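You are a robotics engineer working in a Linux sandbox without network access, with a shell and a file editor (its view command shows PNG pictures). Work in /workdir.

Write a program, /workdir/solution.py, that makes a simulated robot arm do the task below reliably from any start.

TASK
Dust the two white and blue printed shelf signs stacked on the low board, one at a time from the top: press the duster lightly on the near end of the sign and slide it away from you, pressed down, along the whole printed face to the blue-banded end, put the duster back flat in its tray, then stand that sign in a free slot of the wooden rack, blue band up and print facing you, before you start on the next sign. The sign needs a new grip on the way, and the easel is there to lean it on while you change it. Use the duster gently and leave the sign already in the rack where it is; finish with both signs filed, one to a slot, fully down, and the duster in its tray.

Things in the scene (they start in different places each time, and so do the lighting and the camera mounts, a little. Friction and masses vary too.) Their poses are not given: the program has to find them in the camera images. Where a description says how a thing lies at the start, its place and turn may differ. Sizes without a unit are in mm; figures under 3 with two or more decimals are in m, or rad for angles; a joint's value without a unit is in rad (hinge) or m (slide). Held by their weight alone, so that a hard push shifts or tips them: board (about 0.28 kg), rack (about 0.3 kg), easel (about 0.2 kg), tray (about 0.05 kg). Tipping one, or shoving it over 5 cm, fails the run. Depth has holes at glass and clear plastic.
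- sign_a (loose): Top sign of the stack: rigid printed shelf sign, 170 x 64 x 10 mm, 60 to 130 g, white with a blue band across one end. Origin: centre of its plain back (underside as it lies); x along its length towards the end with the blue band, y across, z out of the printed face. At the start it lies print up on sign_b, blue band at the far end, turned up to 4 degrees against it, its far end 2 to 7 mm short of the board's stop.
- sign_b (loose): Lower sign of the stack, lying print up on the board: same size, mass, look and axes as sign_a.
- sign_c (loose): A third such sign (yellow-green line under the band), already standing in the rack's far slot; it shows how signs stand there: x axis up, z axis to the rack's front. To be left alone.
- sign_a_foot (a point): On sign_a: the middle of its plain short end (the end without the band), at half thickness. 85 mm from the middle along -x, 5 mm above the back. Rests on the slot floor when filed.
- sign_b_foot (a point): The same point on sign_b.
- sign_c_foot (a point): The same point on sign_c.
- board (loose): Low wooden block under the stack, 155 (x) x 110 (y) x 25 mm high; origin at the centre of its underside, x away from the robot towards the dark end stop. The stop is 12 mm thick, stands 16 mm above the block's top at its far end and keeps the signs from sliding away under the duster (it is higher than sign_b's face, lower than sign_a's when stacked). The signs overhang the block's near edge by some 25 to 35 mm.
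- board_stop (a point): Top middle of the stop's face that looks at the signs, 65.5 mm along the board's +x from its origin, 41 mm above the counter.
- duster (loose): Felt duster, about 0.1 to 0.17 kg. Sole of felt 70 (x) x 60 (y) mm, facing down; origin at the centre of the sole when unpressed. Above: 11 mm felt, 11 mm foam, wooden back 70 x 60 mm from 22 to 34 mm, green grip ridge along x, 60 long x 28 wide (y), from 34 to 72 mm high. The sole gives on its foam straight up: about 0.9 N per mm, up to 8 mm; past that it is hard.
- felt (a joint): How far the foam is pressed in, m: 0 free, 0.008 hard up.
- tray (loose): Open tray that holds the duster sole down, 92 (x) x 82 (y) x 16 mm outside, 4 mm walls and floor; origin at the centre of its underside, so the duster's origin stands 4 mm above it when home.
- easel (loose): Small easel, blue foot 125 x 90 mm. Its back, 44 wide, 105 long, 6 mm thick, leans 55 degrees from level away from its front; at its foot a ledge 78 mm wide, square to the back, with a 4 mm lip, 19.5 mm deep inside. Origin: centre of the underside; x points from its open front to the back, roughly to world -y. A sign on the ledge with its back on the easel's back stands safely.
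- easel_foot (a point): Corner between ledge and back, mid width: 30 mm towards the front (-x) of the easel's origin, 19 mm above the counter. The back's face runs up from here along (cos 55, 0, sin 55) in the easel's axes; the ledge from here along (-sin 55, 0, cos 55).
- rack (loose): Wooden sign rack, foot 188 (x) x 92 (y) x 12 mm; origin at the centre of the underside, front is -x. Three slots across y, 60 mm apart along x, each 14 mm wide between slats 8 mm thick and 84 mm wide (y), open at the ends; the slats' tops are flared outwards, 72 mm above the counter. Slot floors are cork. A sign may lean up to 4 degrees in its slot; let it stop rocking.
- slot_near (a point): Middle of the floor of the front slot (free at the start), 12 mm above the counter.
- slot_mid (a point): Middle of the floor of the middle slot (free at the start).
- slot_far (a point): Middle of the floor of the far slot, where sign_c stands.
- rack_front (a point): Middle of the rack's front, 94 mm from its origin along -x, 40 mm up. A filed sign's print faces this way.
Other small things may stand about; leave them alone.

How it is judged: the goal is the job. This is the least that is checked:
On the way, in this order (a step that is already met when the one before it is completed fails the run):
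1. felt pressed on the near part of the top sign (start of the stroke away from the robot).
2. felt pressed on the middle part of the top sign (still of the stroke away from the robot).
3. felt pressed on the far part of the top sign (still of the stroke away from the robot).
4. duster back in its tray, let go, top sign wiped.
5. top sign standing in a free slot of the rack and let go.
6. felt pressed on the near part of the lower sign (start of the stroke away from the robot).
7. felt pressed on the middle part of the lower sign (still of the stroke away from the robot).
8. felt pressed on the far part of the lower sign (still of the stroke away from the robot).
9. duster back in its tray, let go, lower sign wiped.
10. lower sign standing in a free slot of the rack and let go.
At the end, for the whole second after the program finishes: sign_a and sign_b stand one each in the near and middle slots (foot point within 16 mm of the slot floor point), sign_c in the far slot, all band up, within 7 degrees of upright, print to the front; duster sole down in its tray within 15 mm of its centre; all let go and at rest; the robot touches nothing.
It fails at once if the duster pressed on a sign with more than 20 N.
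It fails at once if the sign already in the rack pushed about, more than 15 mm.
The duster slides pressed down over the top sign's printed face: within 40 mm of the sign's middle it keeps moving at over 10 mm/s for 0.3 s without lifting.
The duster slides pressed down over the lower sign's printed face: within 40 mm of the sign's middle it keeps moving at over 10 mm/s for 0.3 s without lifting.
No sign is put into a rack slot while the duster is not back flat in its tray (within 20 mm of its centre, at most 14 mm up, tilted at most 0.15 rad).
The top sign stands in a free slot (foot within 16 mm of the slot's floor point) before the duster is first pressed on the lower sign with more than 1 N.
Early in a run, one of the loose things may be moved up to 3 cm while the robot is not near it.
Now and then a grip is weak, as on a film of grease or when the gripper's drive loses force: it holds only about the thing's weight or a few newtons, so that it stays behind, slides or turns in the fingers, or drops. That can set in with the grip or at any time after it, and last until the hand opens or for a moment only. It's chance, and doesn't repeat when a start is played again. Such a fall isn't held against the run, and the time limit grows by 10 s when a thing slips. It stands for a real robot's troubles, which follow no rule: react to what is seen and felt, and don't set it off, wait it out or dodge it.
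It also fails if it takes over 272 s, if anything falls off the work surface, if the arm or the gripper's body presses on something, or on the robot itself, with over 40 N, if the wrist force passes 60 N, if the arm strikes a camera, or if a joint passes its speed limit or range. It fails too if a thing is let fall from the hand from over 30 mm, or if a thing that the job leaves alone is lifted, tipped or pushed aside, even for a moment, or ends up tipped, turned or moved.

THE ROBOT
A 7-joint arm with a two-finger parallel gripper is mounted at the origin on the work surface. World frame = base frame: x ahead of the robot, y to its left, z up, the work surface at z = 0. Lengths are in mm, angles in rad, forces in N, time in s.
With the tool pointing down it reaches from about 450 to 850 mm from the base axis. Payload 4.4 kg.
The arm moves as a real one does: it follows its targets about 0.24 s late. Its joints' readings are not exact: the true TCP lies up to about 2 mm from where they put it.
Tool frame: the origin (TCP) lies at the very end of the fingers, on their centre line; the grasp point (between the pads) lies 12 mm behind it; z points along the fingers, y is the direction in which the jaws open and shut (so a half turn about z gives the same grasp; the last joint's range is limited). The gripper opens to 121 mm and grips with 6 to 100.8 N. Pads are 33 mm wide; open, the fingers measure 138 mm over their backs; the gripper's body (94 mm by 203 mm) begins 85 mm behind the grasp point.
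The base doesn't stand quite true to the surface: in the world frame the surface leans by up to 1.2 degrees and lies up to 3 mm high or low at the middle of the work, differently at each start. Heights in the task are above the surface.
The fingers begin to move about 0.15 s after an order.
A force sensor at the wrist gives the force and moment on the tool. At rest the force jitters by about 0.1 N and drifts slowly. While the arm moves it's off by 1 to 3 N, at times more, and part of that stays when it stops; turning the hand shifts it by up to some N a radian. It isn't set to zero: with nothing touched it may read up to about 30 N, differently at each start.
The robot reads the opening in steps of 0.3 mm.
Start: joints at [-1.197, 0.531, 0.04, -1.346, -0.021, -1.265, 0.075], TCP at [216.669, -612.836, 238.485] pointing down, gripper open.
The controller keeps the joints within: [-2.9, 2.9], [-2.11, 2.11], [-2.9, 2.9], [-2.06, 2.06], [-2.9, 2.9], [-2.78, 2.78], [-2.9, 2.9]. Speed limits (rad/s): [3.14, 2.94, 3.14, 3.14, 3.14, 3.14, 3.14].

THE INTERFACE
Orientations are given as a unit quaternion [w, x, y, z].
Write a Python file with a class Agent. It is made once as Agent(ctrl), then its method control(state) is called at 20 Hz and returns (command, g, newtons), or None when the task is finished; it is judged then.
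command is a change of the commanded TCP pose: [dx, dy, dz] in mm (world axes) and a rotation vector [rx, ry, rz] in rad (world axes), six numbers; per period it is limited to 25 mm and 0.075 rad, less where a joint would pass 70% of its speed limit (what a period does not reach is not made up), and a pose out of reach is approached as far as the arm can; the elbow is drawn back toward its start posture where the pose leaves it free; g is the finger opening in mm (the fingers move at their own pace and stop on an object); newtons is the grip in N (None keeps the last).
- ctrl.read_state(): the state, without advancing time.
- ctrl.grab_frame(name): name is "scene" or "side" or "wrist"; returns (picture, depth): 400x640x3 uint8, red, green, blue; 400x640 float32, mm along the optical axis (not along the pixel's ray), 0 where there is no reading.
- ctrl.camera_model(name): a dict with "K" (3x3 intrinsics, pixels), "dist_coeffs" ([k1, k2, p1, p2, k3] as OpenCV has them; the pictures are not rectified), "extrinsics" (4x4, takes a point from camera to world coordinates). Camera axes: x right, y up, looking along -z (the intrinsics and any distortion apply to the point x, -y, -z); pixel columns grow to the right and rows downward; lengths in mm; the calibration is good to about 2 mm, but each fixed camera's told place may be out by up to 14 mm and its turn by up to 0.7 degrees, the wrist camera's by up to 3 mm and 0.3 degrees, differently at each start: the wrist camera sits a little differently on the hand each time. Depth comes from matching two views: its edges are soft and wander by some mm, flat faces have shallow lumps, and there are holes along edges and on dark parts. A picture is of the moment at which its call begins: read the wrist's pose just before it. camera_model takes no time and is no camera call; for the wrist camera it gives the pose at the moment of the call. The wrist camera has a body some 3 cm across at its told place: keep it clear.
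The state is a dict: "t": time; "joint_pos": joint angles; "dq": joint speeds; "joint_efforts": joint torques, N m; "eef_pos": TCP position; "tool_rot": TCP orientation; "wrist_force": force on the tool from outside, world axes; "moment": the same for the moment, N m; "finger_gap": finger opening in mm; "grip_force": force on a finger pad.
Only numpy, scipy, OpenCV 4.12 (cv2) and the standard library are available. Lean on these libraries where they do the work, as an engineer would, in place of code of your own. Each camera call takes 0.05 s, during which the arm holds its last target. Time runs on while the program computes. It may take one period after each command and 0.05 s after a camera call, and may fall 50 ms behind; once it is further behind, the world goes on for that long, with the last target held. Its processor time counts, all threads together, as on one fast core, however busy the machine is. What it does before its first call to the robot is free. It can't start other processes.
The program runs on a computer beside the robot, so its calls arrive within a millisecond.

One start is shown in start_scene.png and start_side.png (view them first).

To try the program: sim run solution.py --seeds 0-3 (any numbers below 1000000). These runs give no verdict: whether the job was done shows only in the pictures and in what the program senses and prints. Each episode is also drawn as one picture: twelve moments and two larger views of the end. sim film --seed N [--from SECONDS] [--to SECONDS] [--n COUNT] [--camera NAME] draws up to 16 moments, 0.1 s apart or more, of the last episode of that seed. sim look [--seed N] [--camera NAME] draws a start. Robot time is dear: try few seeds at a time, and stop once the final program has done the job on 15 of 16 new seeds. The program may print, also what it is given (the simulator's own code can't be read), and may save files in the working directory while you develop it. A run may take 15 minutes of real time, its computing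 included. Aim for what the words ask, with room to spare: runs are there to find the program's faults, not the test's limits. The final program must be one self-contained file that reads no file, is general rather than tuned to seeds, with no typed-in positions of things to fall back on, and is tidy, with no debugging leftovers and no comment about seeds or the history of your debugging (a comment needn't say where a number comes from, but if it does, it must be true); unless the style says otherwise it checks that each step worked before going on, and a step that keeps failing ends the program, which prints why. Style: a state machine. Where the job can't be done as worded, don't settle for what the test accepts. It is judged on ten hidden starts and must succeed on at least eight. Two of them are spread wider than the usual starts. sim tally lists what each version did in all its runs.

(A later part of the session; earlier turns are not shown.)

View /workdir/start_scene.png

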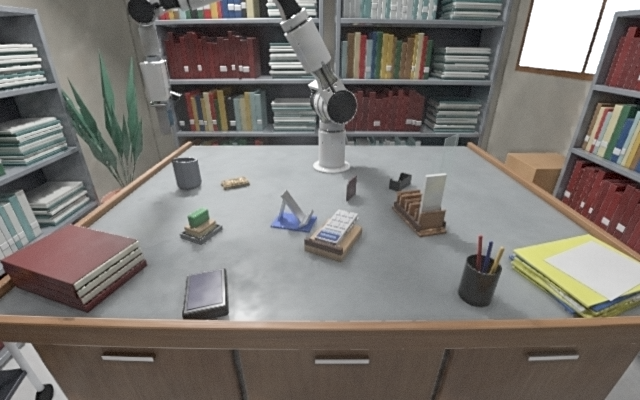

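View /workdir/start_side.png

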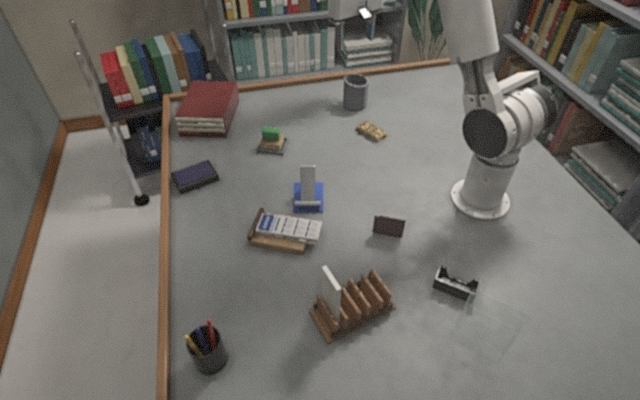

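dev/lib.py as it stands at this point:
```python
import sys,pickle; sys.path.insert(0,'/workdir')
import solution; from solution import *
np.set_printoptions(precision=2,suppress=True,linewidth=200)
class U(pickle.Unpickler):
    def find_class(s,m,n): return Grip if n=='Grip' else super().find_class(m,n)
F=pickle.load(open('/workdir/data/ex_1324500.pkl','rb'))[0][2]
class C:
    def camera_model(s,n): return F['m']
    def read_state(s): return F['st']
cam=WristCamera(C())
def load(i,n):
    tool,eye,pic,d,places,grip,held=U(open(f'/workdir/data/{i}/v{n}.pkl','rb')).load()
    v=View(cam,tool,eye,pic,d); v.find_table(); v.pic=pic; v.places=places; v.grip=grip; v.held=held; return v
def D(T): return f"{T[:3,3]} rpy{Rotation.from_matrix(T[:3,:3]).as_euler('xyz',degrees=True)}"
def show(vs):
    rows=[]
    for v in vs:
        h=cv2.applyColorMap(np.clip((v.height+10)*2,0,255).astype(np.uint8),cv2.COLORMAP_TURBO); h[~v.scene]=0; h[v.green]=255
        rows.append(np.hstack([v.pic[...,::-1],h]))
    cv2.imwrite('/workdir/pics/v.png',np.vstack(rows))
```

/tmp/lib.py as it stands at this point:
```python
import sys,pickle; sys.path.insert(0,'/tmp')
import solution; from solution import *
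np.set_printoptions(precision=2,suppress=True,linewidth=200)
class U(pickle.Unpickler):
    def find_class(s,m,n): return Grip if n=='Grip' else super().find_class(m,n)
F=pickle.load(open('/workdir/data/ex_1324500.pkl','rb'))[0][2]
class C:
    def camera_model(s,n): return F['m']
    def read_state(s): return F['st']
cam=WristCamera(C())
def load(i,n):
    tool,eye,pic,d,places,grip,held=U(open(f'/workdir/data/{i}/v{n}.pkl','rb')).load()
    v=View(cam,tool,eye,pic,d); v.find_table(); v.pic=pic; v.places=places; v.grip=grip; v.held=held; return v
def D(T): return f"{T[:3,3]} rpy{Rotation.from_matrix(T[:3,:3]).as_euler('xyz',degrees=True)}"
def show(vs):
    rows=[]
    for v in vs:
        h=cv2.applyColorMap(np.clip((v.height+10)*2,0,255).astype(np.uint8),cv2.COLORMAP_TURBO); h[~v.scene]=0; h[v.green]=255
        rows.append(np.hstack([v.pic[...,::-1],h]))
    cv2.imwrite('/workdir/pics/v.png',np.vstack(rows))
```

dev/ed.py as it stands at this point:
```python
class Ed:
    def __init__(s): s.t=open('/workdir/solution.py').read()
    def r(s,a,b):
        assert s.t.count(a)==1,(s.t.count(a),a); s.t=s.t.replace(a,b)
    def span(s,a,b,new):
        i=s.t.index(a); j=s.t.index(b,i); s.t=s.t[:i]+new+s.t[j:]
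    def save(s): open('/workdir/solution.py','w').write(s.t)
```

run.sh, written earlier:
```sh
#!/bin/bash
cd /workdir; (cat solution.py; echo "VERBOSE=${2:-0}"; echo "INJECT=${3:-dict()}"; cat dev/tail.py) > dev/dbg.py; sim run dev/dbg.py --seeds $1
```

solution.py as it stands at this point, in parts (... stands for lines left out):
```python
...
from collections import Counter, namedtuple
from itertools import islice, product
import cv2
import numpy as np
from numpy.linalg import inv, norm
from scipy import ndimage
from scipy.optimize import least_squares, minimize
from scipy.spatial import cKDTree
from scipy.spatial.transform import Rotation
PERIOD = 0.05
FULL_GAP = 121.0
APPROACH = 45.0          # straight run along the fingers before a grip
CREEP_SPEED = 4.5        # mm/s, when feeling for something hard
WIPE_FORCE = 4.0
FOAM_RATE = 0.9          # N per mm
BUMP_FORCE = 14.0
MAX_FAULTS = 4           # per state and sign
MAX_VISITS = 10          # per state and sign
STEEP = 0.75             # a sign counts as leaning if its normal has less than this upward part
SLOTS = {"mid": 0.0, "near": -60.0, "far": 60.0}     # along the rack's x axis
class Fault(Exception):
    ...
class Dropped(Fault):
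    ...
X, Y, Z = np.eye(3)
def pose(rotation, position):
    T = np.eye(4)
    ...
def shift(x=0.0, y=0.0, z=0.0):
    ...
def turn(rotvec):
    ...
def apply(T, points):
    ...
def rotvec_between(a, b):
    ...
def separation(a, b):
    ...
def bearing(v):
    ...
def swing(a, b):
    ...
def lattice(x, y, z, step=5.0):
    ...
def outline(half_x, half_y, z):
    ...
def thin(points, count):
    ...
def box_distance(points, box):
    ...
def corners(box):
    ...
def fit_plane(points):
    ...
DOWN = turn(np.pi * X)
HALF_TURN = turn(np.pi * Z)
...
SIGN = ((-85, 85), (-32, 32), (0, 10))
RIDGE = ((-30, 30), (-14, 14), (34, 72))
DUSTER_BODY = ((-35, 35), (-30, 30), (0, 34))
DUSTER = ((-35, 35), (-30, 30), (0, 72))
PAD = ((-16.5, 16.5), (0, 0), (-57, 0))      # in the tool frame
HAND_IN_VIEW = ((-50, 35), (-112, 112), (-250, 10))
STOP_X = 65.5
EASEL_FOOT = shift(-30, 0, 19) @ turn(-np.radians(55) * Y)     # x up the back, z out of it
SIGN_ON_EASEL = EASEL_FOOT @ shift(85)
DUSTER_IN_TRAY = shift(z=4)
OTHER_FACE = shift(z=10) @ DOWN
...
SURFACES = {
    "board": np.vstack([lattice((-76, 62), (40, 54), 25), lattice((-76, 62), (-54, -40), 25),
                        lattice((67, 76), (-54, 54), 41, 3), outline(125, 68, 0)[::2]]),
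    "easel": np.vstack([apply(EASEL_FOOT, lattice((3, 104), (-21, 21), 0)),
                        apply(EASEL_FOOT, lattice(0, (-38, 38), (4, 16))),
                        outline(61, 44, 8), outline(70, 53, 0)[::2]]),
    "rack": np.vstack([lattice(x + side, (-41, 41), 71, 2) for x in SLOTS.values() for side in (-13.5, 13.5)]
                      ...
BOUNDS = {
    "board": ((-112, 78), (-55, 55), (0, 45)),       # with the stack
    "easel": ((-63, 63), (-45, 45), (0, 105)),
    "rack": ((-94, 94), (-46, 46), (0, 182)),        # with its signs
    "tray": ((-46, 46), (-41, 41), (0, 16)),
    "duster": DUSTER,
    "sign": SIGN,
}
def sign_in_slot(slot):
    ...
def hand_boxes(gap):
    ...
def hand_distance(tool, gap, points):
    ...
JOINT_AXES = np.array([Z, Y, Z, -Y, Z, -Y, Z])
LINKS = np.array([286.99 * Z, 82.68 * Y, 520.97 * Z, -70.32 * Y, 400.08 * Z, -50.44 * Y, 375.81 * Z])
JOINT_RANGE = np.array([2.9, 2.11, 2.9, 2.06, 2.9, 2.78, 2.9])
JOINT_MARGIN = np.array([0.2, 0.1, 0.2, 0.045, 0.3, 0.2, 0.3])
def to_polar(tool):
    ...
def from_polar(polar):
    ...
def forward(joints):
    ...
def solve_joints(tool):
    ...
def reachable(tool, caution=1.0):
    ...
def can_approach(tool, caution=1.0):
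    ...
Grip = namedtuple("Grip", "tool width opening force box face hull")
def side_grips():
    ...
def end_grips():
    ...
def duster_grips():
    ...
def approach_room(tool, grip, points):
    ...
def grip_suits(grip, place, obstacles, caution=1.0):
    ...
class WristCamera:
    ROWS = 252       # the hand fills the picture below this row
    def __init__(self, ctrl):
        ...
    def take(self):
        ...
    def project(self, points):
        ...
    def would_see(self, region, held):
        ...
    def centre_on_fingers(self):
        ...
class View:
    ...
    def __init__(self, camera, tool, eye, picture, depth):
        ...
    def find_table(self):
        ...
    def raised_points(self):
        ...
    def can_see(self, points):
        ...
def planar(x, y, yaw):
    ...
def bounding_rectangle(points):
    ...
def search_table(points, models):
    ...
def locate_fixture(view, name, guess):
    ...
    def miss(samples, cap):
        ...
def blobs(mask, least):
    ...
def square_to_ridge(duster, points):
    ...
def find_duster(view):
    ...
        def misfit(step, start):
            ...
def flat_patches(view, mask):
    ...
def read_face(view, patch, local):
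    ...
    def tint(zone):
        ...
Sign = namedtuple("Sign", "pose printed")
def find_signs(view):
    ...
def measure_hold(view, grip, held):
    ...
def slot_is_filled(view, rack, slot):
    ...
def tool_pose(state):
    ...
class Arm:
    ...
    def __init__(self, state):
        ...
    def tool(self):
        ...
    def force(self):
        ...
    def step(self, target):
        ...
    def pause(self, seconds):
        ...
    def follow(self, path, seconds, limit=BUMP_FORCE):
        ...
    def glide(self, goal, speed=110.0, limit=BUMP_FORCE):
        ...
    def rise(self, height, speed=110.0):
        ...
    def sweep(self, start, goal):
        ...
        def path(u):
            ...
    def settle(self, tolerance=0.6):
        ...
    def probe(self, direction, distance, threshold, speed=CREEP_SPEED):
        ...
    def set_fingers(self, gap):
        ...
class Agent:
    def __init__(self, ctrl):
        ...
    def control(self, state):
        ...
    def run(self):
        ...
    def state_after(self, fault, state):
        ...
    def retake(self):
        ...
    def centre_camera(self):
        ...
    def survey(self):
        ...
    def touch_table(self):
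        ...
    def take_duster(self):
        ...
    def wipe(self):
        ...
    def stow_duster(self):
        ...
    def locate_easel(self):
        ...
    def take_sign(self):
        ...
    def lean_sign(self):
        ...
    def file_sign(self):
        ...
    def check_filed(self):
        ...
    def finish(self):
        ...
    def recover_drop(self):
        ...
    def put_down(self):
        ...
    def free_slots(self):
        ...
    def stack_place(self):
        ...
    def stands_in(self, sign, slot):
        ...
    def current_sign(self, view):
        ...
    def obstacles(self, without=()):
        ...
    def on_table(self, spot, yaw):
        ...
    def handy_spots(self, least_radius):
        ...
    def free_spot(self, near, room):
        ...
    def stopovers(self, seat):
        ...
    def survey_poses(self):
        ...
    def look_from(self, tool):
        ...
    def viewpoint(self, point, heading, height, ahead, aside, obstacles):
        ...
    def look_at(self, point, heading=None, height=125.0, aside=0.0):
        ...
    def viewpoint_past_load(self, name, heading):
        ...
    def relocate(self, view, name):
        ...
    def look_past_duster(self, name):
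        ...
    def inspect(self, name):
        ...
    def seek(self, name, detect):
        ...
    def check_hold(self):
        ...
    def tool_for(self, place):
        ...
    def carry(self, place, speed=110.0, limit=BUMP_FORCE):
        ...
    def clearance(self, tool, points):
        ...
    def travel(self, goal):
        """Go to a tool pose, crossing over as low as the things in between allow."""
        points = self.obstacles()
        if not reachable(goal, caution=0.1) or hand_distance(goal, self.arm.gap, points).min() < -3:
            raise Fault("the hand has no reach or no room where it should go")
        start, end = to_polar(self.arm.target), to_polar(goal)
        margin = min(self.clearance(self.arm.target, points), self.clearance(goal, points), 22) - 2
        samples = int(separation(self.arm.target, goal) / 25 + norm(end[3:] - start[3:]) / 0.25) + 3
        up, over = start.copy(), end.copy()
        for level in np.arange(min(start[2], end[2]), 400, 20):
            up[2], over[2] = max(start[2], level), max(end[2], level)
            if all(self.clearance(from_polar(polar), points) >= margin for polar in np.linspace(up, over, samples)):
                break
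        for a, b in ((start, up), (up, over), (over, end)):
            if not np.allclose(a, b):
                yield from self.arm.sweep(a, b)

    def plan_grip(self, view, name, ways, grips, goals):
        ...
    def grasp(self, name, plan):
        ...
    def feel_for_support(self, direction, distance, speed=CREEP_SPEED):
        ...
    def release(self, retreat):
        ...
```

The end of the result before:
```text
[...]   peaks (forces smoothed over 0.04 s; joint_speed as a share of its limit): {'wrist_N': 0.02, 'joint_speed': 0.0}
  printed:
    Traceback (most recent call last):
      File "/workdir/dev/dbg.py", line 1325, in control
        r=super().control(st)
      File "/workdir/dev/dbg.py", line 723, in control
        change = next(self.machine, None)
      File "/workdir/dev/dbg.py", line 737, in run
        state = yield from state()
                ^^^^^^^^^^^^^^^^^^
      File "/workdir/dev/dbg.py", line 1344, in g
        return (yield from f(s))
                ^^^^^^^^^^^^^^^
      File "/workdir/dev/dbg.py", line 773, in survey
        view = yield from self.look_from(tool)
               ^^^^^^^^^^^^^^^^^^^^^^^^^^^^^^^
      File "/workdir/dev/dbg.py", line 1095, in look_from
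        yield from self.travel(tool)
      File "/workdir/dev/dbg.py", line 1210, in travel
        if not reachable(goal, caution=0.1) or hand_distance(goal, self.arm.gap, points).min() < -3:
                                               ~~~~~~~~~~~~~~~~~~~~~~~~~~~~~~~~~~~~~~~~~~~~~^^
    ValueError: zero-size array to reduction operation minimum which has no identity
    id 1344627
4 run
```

```bash
cd /workdir; sed -i 's/hand_distance(goal, self.arm.gap, points).min() < -3/hand_distance(goal, self.arm.gap, points).min(initial=0) < -3/' solution.py; dev/run.sh 8,14,21,4 0 "{'1364184':('tip','file_sign',(0,-115,0),25),'1336175':('tip','stow_duster',(62,0,0),35),'1332175':('tip','wipe',(0,55,0),25)}"; grep -E 'plan|hold|easel |rack|probe' data/1344627/log | cut -c1-170
```

```text
seed 8: ran (242.21 s, 6.61 s of it while the program computed)
  peaks (forces smoothed over 0.04 s; joint_speed as a share of its limit): {'wrist_N': 18.28, 'joint_speed': 0.37}
  printed:
    id 1364184
    MISHAP 65.025
    66.1 s, file_sign: it slipped out of the fingers
    Both signs are dusted and filed, and the duster is in its tray.
    survey@0 touch_table@5 take_duster@14 wipe@20 stow_duster@29 locate_easel@36 take_sign@37 lean_sign@44 take_sign@53 file_sign@61 recover_drop@66 take_sign@68 lean_sign@75 take_sign@84 file_sign@95 take_sign@109 lean_sign@116 take_sign@125 put_down@135 take_sign@146 lean_sign@152 take_sign@160 file_sign@168 check_filed@180 take_duster@181 wipe@187 stow_duster@196 locate_easel@203 take_sign@204 lean_sign@211 take_sign@219 file_sign@227 check_filed@239 finish@240
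    corr [0.  0.6 1.7]
seed 14: ran (157.15 s, 4.2 s of it while the program computed)
  peaks (forces smoothed over 0.04 s; joint_speed as a share of its limit): {'wrist_N': 13.43, 'joint_speed': 0.42}
  printed:
    id 1336175
    MISHAP 32.0333
    33.1 s, stow_duster: it slipped out of the fingers
    117.3 s, take_sign: it slipped out of the fingers
    Both signs are dusted and filed, and the duster is in its tray.
    survey@0 touch_table@5 take_duster@15 wipe@20 stow_duster@30 recover_drop@33 take_duster@35 stow_duster@41 locate_easel@48 take_sign@50 lean_sign@57 take_sign@67 file_sign@73 check_filed@84 take_duster@85 wipe@91 stow_duster@101 locate_easel@108 take_sign@110 recover_drop@117 take_sign@120 lean_sign@128 take_sign@137 file_sign@144 check_filed@154 finish@155
    corr [ 0.  -1.   0.1]
seed 21: ran (115.31 s, 3.61 s of it while the program computed)
  peaks (forces smoothed over 0.04 s; joint_speed as a share of its limit): {'wrist_N': 13.95, 'joint_speed': 0.38}
  printed:
    id 1332175
    MISHAP 25.7
    26.8 s, wipe: it slipped out of the fingers
    48.1 s, take_duster: the duster is not in sight
    65.3 s, take_duster: the duster is not in sight
    81.1 s, take_duster: the duster is not in sight
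    98.1 s, take_duster: the duster is not in sight
    114.0 s, take_duster: the duster is not in sight
    Giving up: take_duster keeps failing (the duster is not in sight).
    survey@0 touch_table@5 take_duster@15 wipe@21 recover_drop@27 take_duster@29 take_duster@48 take_duster@65 take_duster@81 take_duster@98
    corr [ 0.  -0.7  0.9]
seed 4: ran (132.11 s, 3.66 s of it while the program computed)
  peaks (forces smoothed over 0.04 s; joint_speed as a share of its limit): {'wrist_N': 17.7, 'joint_speed': 0.42}
  printed:
    id 1344627
    Both signs are dusted and filed, and the duster is in its tray.
    survey@0 touch_table@5 take_duster@14 wipe@18 stow_duster@28 locate_easel@35 take_sign@36 lean_sign@43 take_sign@52 file_sign@60 check_filed@70 take_duster@71 wipe@78 stow_duster@88 locate_easel@94 take_sign@96 lean_sign@102 take_sign@110 file_sign@118 check_filed@129 finish@130
    corr [ 0.  -0.2 -2.5]
seed 4 drawn, picture: /workdir/pics/film_35_4.png
seed 8 drawn, picture: /workdir/pics/film_35_8.png
seed 14 drawn, picture: /workdir/pics/film_35_14.png
seed 21 drawn, picture: /workdir/pics/film_35_21.png
4 run
13.0 probe 5.5 of 16
14.7 plan ('[ 0. -0. 37.] rpy[180.   0.   0.]', array([-0.4,  0.6,  0. , -1.8, -0. , -0.8, -0.1]))
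19.6 v7 hold [ 0.6 -0.   0.4] rpy[-0.  -0.5  0. ] 27.993000000000002
21.0 v8 hold [ 0.6 -0.   0.4] rpy[-0.  -0.4  0. ] 27.993000000000002
28.4 v9 hold [ 0.6 -0.   0.4] rpy[-0.  -0.4  0. ] 27.993000000000002
29.9 v10 hold [ 0.6 -0.   0.4] rpy[-0.  -0.4  0. ] 27.993000000000002
31.1 v11 hold [0.7 0.  0.3] rpy[-0.  -0.5  0. ] 27.993000000000002
33.0 probe 2.4 of 7
36.4 v13 easel [ 554.1 -423.8    4.9] rpy[ -0.7  -0.1 -95.4] moved [-5.1  0.8  3.7]
38.3 plan ('[0.  0.  1.8] rpy[180.   0.   0.]', array([-0. ,  0.6,  0. , -1.9, -0. , -0.7,  0.5]))
42.0 probe None of 2.5
45.0 v15 hold [-0.  -0.  -0.1] rpy[-0.  -0.4  0. ] 63.510999999999996
45.0 v15 easel [ 554.2 -425.3    5.3] rpy[ -0.7  -0.2 -94.8] moved [1.4 0.2 0.3]
47.0 v16 hold [-0.7 -0.  -0. ] rpy[-0.  -0.3  0. ] 63.510999999999996
50.3 probe 4.0 of 8
55.0 plan ('[47.3  3.1  5. ] rpy[-90.  -0.  80.]', array([-0.9,  1. ,  0. , -0.8,  0.5, -1.7, -0.8]))
62.4 v18 hold [-1.  -0.4 -0. ] rpy[0.  0.  0.2] 9.933
62.4 v18 rack [551.1 237.5   2.5] rpy[-0.1  0.9 11.1] moved [-1.9 -3.6  1.1]
63.9 v19 hold [-1.  -0.3 -0. ] rpy[0.  0.  0.2] 9.933
69.1 probe 3.4 of 8
71.2 v20 rack [551.9 239.4   2.6] rpy[-0.1  1.  11.3] moved [1.2 1.7 0.1]
74.3 plan ('[ 0. -0. 37.] rpy[180.   0.   0.]', array([-0.4,  0.6,  0. , -1.8, -0. , -0.8, -0.1]))
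79.0 v22 hold [-0.7  0.   0.2] rpy[-0.  -0.2  0. ] 27.993000000000002
80.4 v23 hold [-0.6  0.   0.2] rpy[-0. -0.  0.] 27.993000000000002
87.8 v24 hold [-0.9  0.   0.1] rpy[-0.  -0.3  0. ] 27.993000000000002
88.9 v25 hold [-0.7  0.   0.2] rpy[-0. -0.  0.] 27.993000000000002
90.2 v26 hold [-1.1  0.   0.2] rpy[-0.  -0.2  0. ] 27.993000000000002
92.2 probe 2.4 of 7
95.6 v28 easel [ 554.  -423.8    4.9] rpy[ -0.7  -0.1 -95.2] moved [-1.4 -0.3 -0.3]
97.5 plan ('[-3.3  0.   4.7] rpy[180.  10.   0.]', array([-0.1,  0.7,  0. , -1.7,  0.1, -0.9,  0.4]))
101.2 probe None of 2.5
105.5 v30 hold [0.1 0.  0.2] rpy[ 0.  -0.4  0. ] 63.510999999999996
108.5 probe 2.2 of 8
112.9 plan ('[47.3  3.1  5. ] rpy[-90.  -0.  80.]', array([-0.9,  1. ,  0. , -0.8,  0.5, -1.7, -0.8]))
120.8 v32 hold [-0.5 -1.2 -0. ] rpy[ 0.   0.  -0.1] 9.933
120.8 v32 rack [550.  238.1   2.3] rpy[-0.1  0.9 11.4] moved [-2.1 -0.9 -0.3]
122.3 v33 hold [-0.7 -0.5 -0. ] rpy[ 0.   0.  -0.6] 9.933
127.5 probe 3.7 of 8
129.7 v34 rack [551.3 238.9   2.3] rpy[-0.1  1.  11.7] moved [ 1.4  0.6 -0. ]
```

```bash
cd /workdir; grep -E '^(3[3-9]|4[0-8])\.' data/1336175/log | cut -c1-170; cd dev; python3 -c "
from lib import *
show([load(1332175,n) for n in (7,8,9,10,12)]+[load(1336175,10)])"
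```

View /workdir/pics/v.png

```text
33.1 == recover_drop
35.4 == take_duster
37.1 v10 duster [ 510.3 -497.6    3.5] rpy[  0.1  -0.2 -39.2]
37.1 plan ('[ 0. -0. 37.] rpy[180.   0.   0.]', array([-0.7,  0.8,  0. , -1.4,  0. , -1. , -0. ]))
40.9 == stow_duster
43.1 v11 hold [-0.4 -0.   0.2] rpy[-0.  -0.6  0. ] 27.993000000000002
43.1 v11 tray [ 585.8 -289.7    3.7] rpy[  0.   -0.6 -28.5] moved [3.9 1.9 1.4]
44.3 v12 hold [-0.3  0.   0.2] rpy[-0.  -0.7  0. ] 27.993000000000002
46.3 probe 2.8 of 7
48.4 v13 duster [ 585.9 -289.6    6.5] rpy[ -0.2   0.6 152.9]
48.4 == locate_easel
```

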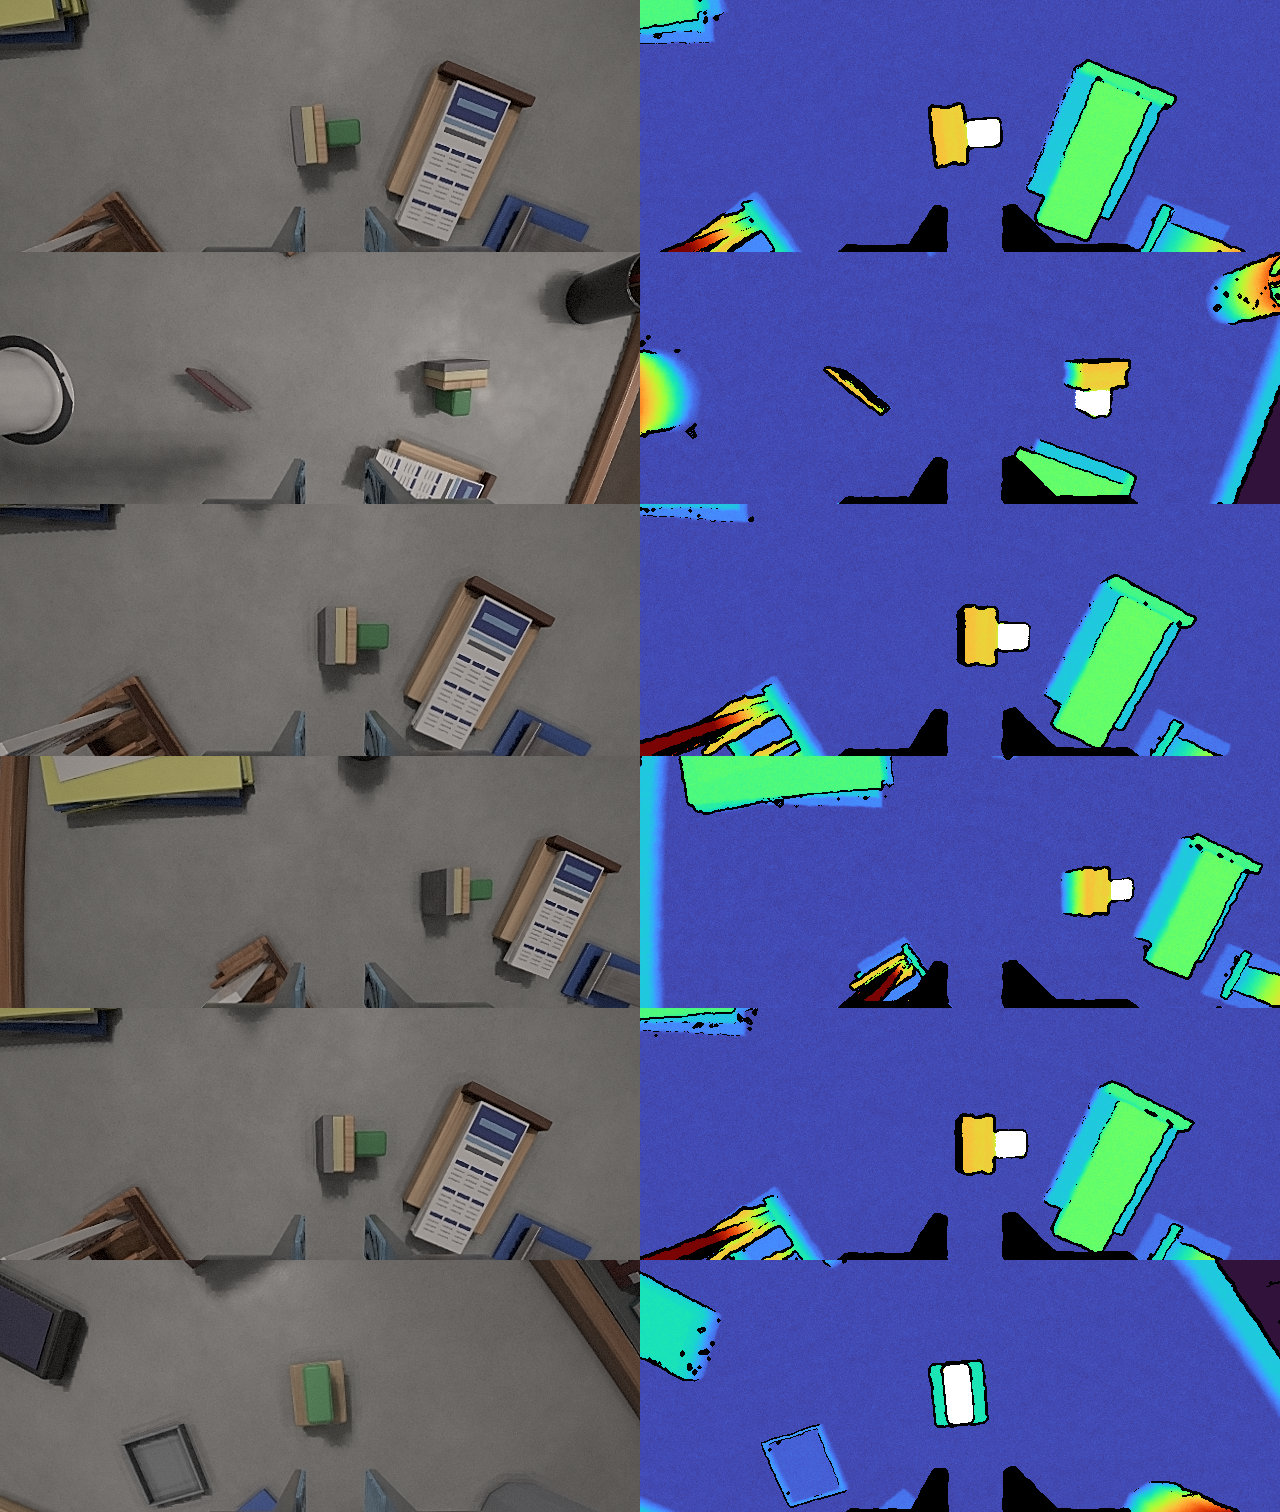

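```bash
cd /workdir/dev; python3 - <<'E'
from ed import Ed
e=Ed()
e.r("if not 18 < np.percentile","if not 12 < np.percentile")
e.r("""            start = shift(*centre - 14 * Z) @ turn((yaw + quarter * np.pi / 2) * Z) @ turn(lying) @ shift(z=-53)
""","""            start = shift(*centre) @ turn((yaw + quarter * np.pi / 2) * Z) @ turn(lying) @ shift(z=-53)
            start[2, 3] += np.percentile(green[:, 2], 90) - apply(start, corners(RIDGE))[:, 2].max()
""")
e.r("""        view, sign = yield from self.seek("sign", self.current_sign)
""","""        old_foot = apply(self.places["sign"], (-85, 0, 5))
        view, sign = yield from self.seek("sign", self.current_sign)
""")
e.r("""        ways, then = [place] if sign.printed else [place, place @ HALF_TURN], self.lean_sign
""","""        ways, then = [place], self.lean_sign
        if not sign.printed:        # having toppled, it likely points away from where its foot was
            ways = [max(place, place @ HALF_TURN, key=lambda way: way[:3, 0] @ (place[:3, 3] - old_foot))]
""")
e.save()
from lib import *
for n in range(7,16):
    r=find_duster(load(1332175,n)); print(n,None if r is None else D(r))
E
cd ..; dev/run.sh 14,21,9,16 0 "{'1336175':('tip','stow_duster',(72,0,0),65),'1332175':('tip','wipe',(0,55,0),25)}"
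```

```text
7 [621.41 161.47  36.95] rpy[-174.95   83.44  115.12]
8 [625.56 164.1   36.86] rpy[-162.18   82.95  122.63]
9 [627.48 164.1   37.1 ] rpy[-167.84   83.37  115.5 ]
10 [624.6  162.24  37.56] rpy[-173.04   83.37  111.43]
11 [623.09 163.36  37.03] rpy[-177.62   83.33  108.45]
12 [627.46 164.28  37.1 ] rpy[-166.84   83.51  115.56]
13 [626.99 162.97  36.6 ] rpy[-164.21   83.8   121.12]
14 [625.75 163.7   36.62] rpy[-173.04   83.26  113.94]
15 [623.06 163.14  38.77] rpy[131.71  79.49  55.53]
seed 14: ran (157.67 s, 4.33 s of it while the program computed)
  peaks (forces smoothed over 0.04 s; joint_speed as a share of its limit): {'wrist_N': 13.42, 'joint_speed': 0.42}
  printed:
    id 1336175
    MISHAP 32.1167
    33.2 s, stow_duster: it slipped out of the fingers
    117.7 s, take_sign: it slipped out of the fingers
    Both signs are dusted and filed, and the duster is in its tray.
    survey@0 touch_table@5 take_duster@15 wipe@20 stow_duster@30 recover_drop@33 take_duster@35 stow_duster@41 locate_easel@48 take_sign@50 lean_sign@57 take_sign@67 file_sign@74 check_filed@84 take_duster@85 wipe@91 stow_duster@102 locate_easel@109 take_sign@110 recover_drop@118 take_sign@121 lean_sign@128 take_sign@137 file_sign@144 check_filed@154 finish@155
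    corr [ 0.  -1.   0.1]
seed 21: ran (183.06 s, 4.16 s of it while the program computed)
  peaks (forces smoothed over 0.04 s; joint_speed as a share of its limit): {'wrist_N': 13.91, 'joint_speed': 0.46}
  printed:
    id 1332175
    MISHAP 25.5583
    26.6 s, wipe: it slipped out of the fingers
    Both signs are dusted and filed, and the duster is in its tray.
    survey@0 touch_table@5 take_duster@15 wipe@21 recover_drop@27 take_duster@29 stow_duster@37 take_duster@46 wipe@53 stow_duster@65 locate_easel@73 take_sign@75 lean_sign@83 take_sign@92 file_sign@100 check_filed@113 take_duster@114 wipe@122 stow_duster@133 locate_easel@142 take_sign@143 lean_sign@152 take_sign@159 file_sign@167 check_filed@180 finish@181
    corr [ 0.  -0.7  0.9]
seed 9: ran (148.86 s, 3.71 s of it while the program computed)
  peaks (forces smoothed over 0.04 s; joint_speed as a share of its limit): {'wrist_N': 14.12, 'joint_speed': 0.43}
  printed:
    id 1333451
    Both signs are dusted and filed, and the duster is in its tray.
    survey@0 touch_table@5 take_duster@15 wipe@21 stow_duster@32 locate_easel@40 take_sign@41 lean_sign@50 take_sign@59 file_sign@68 check_filed@81 take_duster@81 wipe@89 stow_duster@99 locate_easel@106 take_sign@108 lean_sign@117 take_sign@124 file_sign@133 check_filed@146 finish@146
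    corr [ 0.  -1.4  1.9]
seed 16: ran (137.7 s, 3.8 s of it while the program computed)
  peaks (forces smoothed over 0.04 s; joint_speed as a share of its limit): {'wrist_N': 13.11, 'joint_speed': 0.39}
  printed:
    id 1352536
    Both signs are dusted and filed, and the duster is in its tray.
    survey@0 touch_table@5 take_duster@14 wipe@19 stow_duster@29 locate_easel@36 take_sign@38 lean_sign@45 take_sign@55 file_sign@62 check_filed@74 take_duster@75 wipe@81 stow_duster@91 locate_easel@98 take_sign@100 lean_sign@107 take_sign@115 file_sign@123 check_filed@134 finish@135
    corr [0.  0.3 1.8]
seed 9 drawn, picture: /workdir/pics/film_39_9.png
seed 14 drawn, picture: /workdir/pics/film_39_14.png
seed 16 drawn, picture: /workdir/pics/film_39_16.png
seed 21 drawn, picture: /workdir/pics/film_39_21.png
4 run
```

```bash
cd /workdir; grep -E '^(3[5-9]|5[0-9]|11[0-9]|12[0-9]|13[0-6])\.' data/1336175/log | cut -c1-170; grep -E '^11[4-7]\.' data/1336175/st | awk 'NR%3==0' | cut -d' ' -f1-16; for i in 1333451 1352536; do grep -E 'plan|probe' data/$i/log | cut -c1-150; done
```

```text
35.4 == take_duster
37.2 v10 duster [ 509.1 -496.4    3.4] rpy[  0.2  -0.2 -23.8]
37.2 plan ('[ 0. -0. 37.] rpy[180.   0.   0.]', array([-0.7,  0.8,  0. , -1.4,  0. , -1. , -0.3]))
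51.5 v15 signs [('[624.9 -55.4  37.6] rpy[-0.4 -0.4 19.7]', True)]
51.5 plan ('[-11.6   0.   13.7] rpy[180.  46.   0.]', array([ 0.1,  1.2,  0. , -0.7, -0.2, -1.9, -0.3]))
56.2 probe None of 2.5
57.5 == lean_sign
110.0 v29 easel [ 434.1 -290.7    2.2] rpy[  0.6  -0.2 -95. ] moved [-1.2 -1.5 -0.2]
110.0 == take_sign
111.8 v30 signs [('[627.4 -54.7  27.5] rpy[-0.3 -0.4 22.4]', True)]
111.8 plan ('[-11.6   0.   13.7] rpy[180.  46.   0.]', array([ 0.1,  1.2,  0. , -0.7, -0.2, -1.9, -0.3]))
116.5 probe None of 2.5
117.7 == recover_drop
120.5 == take_sign
122.1 v31 signs [('[627.2 -53.1  27.6] rpy[-0.4 -0.4 22.6]', True)]
122.1 plan ('[-11.6   0.   13.7] rpy[180.  46.   0.]', array([ 0.1,  1.2,  0. , -0.7, -0.2, -1.9, -0.3]))
126.7 probe None of 2.5
127.9 == lean_sign
130.8 v32 hold [1.1 0.  1.6] rpy[ 0.  -0.2  0. ] 62.90899999999999
130.8 v32 easel [ 436.1 -291.1    2.4] rpy[  0.6  -0.4 -95.3] moved [0.3 1.9 0.2]
132.6 v33 hold [1.2 0.  1.6] rpy[ 0.  -0.1  0. ] 62.90899999999999
135.8 probe 3.1 of 8
114.14 645.92 -47.44 73.49 640.79 -48.95 67.29 4.27 3.10 -0.75 80.07 0.00 0.05 1.27 0.23 -0.57
114.29 643.51 -48.26 70.08 635.38 -51.21 61.99 4.25 3.28 -2.06 80.07 0.00 0.05 1.26 0.22 -0.59
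114.44 639.62 -49.38 66.19 629.36 -53.73 56.11 3.65 3.27 -1.76 80.07 0.00 0.05 1.25 0.20 -0.62
114.59 634.65 -51.12 61.43 623.64 -56.13 50.53 3.77 2.84 -2.31 80.07 0.00 0.05 1.24 0.19 -0.66
114.74 629.00 -53.88 55.97 619.13 -58.02 46.12 4.03 3.28 -1.77 80.07 0.00 0.05 1.23 0.18 -0.70
114.89 623.69 -56.44 50.79 616.72 -59.02 43.76 4.28 3.12 -2.24 80.07 0.00 0.04 1.22 0.17 -0.73
115.04 619.67 -58.24 46.92 616.54 -59.10 43.59 3.77 2.71 -2.12 80.07 0.00 0.04 1.22 0.16 -0.76
115.19 617.60 -59.54 44.92 616.54 -59.10 43.59 3.98 2.92 -1.61 80.07 0.00 0.04 1.22 0.15 -0.77
115.34 616.88 -60.21 44.15 616.54 -59.10 43.59 3.69 2.69 -2.02 80.07 0.00 0.04 1.22 0.14 -0.77
115.49 616.73 -59.86 44.06 616.54 -59.10 43.59 3.91 3.10 -1.90 80.07 0.00 0.05 1.22 0.14 -0.77
115.64 616.61 -59.55 44.23 616.54 -59.10 43.59 4.13 2.76 -2.14 80.07 0.00 0.05 1.22 0.14 -0.77
115.79 616.39 -59.44 44.34 616.55 -59.10 42.91 4.20 2.66 -2.13 80.07 0.00 0.05 1.22 0.13 -0.77
115.94 616.42 -59.41 43.82 616.55 -59.10 42.24 3.84 2.95 -2.10 80.07 0.00 0.05 1.22 0.13 -0.77
116.09 616.49 -59.43 43.09 616.56 -59.10 41.56 4.02 3.14 -1.96 80.07 0.00 0.05 1.22 0.13 -0.77
116.24 616.53 -59.44 42.42 616.56 -59.11 41.11 4.05 3.12 -2.00 80.07 0.00 0.05 1.22 0.12 -0.77
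116.39 616.56 -59.44 41.80 616.56 -59.11 41.11 4.31 2.83 -1.93 80.07 0.00 0.05 1.22 0.12 -0.77
116.54 616.57 -59.44 41.51 616.56 -59.11 41.11 4.11 2.94 -1.93 80.07 0.00 0.05 1.22 0.12 -0.77
116.69 616.60 -59.45 41.45 616.56 -59.11 41.11 4.04 2.91 -2.05 80.07 0.00 0.06 1.22 0.12 -0.77
116.84 616.61 -59.44 41.43 616.56 -59.11 41.11 4.18 3.05 -1.98 69.83 0.00 0.06 1.22 0.11 -0.77
116.99 616.61 -59.46 41.41 616.56 -59.11 41.11 4.17 2.86 -1.87 62.91 45.00 0.06 1.22 0.11 -0.77
117.14 616.61 -59.45 41.42 616.56 -59.11 41.11 4.30 2.96 -1.90 63.81 7.92 0.06 1.22 0.11 -0.77
117.29 616.61 -59.45 41.42 616.56 -59.11 41.87 4.32 3.03 -1.81 63.81 5.88 0.06 1.22 0.11 -0.77
117.44 616.61 -59.42 41.47 616.56 -59.11 51.27 4.00 2.97 -2.53 63.81 5.87 0.06 1.22 0.11 -0.77
117.59 616.43 -59.37 43.82 616.56 -59.11 66.21 3.50 3.77 -3.34 63.81 5.86 0.06 1.22 0.11 -0.77
117.74 616.48 -59.49 54.73 616.56 -59.11 71.26 4.99 2.97 -2.61 35.82 0.00 0.06 1.21 0.10 -0.76
117.89 617.13 -59.53 66.16 616.56 -59.11 71.26 4.26 2.93 -1.43 10.53 0.00 0.06 1.20 0.10 -0.76
14.1 probe 9.9 of 16
15.9 plan ('[ 0. -0. 37.] rpy[180.   0.   0.]', array([-0.5,  0.5,  0. , -1.9, -0. , -0.7, -0.3]))
37.6 probe 3.9 of 7
43.1 plan ('[0.  0.  1.8] rpy[180.   0.   0.]', array([ 0.2,  0.7,  0. , -1.7, -0. , -0.8,  0.4]))
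47.1 probe None of 2.5
57.5 probe 4.8 of 8
62.1 plan ('[47.3  3.1  5. ] rpy[-90.  -0.  80.]', array([-0.7,  1. ,  0. , -0.8,  0.5, -1.7, -0.8]))
79.3 probe 4.8 of 8
84.9 plan ('[ 0. -0. 37.] rpy[180.   0.   0.]', array([-0.4,  0.5,  0. , -1.9, -0. , -0.7, -0.3]))
104.2 probe 3.4 of 7
109.7 plan ('[-3.3  0.   4.7] rpy[180.  10.   0.]', array([ 0.2,  0.8,  0. , -1.5,  0.1, -1. ,  0.3]))
113.8 probe None of 2.5
123.0 probe 5.5 of 8
127.3 plan ('[47.3  3.1  5. ] rpy[-90.  -0.  80.]', array([-0.7,  1. ,  0. , -0.8,  0.5, -1.6, -0.8]))
144.3 probe 4.9 of 8
13.7 probe 9.8 of 16
15.4 plan ('[ 0. -0. 37.] rpy[180.   0.   0.]', array([-0.1,  0.7,  0. , -1.7, -0. , -0.8, -0. ]))
33.9 probe 3.1 of 7
40.0 plan ('[-11.1   0.   10. ] rpy[180.  30.   0.]', array([ 0.2,  1. ,  0. , -1.1, -0. , -1.6,  0. ]))
43.9 probe None of 2.5
53.3 probe 3.9 of 8
57.4 plan ('[47.  0.  5.] rpy[-90.   0.  90.]', array([-0.9,  1. ,  0. , -0.9,  0.4, -1.8, -0.9]))
72.6 probe 3.7 of 8
77.8 plan ('[ 0. -0. 37.] rpy[180.   0.   0.]', array([-0.1,  0.7,  0. , -1.7, -0. , -0.8,  0. ]))
95.7 probe 3.2 of 7
101.8 plan ('[-11.1   0.   10. ] rpy[180.  30.   0.]', array([ 0.2,  1. ,  0. , -1.1,  0. , -1.6,  0. ]))
105.7 probe None of 2.5
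113.9 probe 3.6 of 8
118.0 plan ('[47.  0.  5.] rpy[-90.   0.  90.]', array([-0.9,  1. ,  0. , -0.9,  0.4, -1.8, -0.9]))
133.1 probe 3.9 of 8
```

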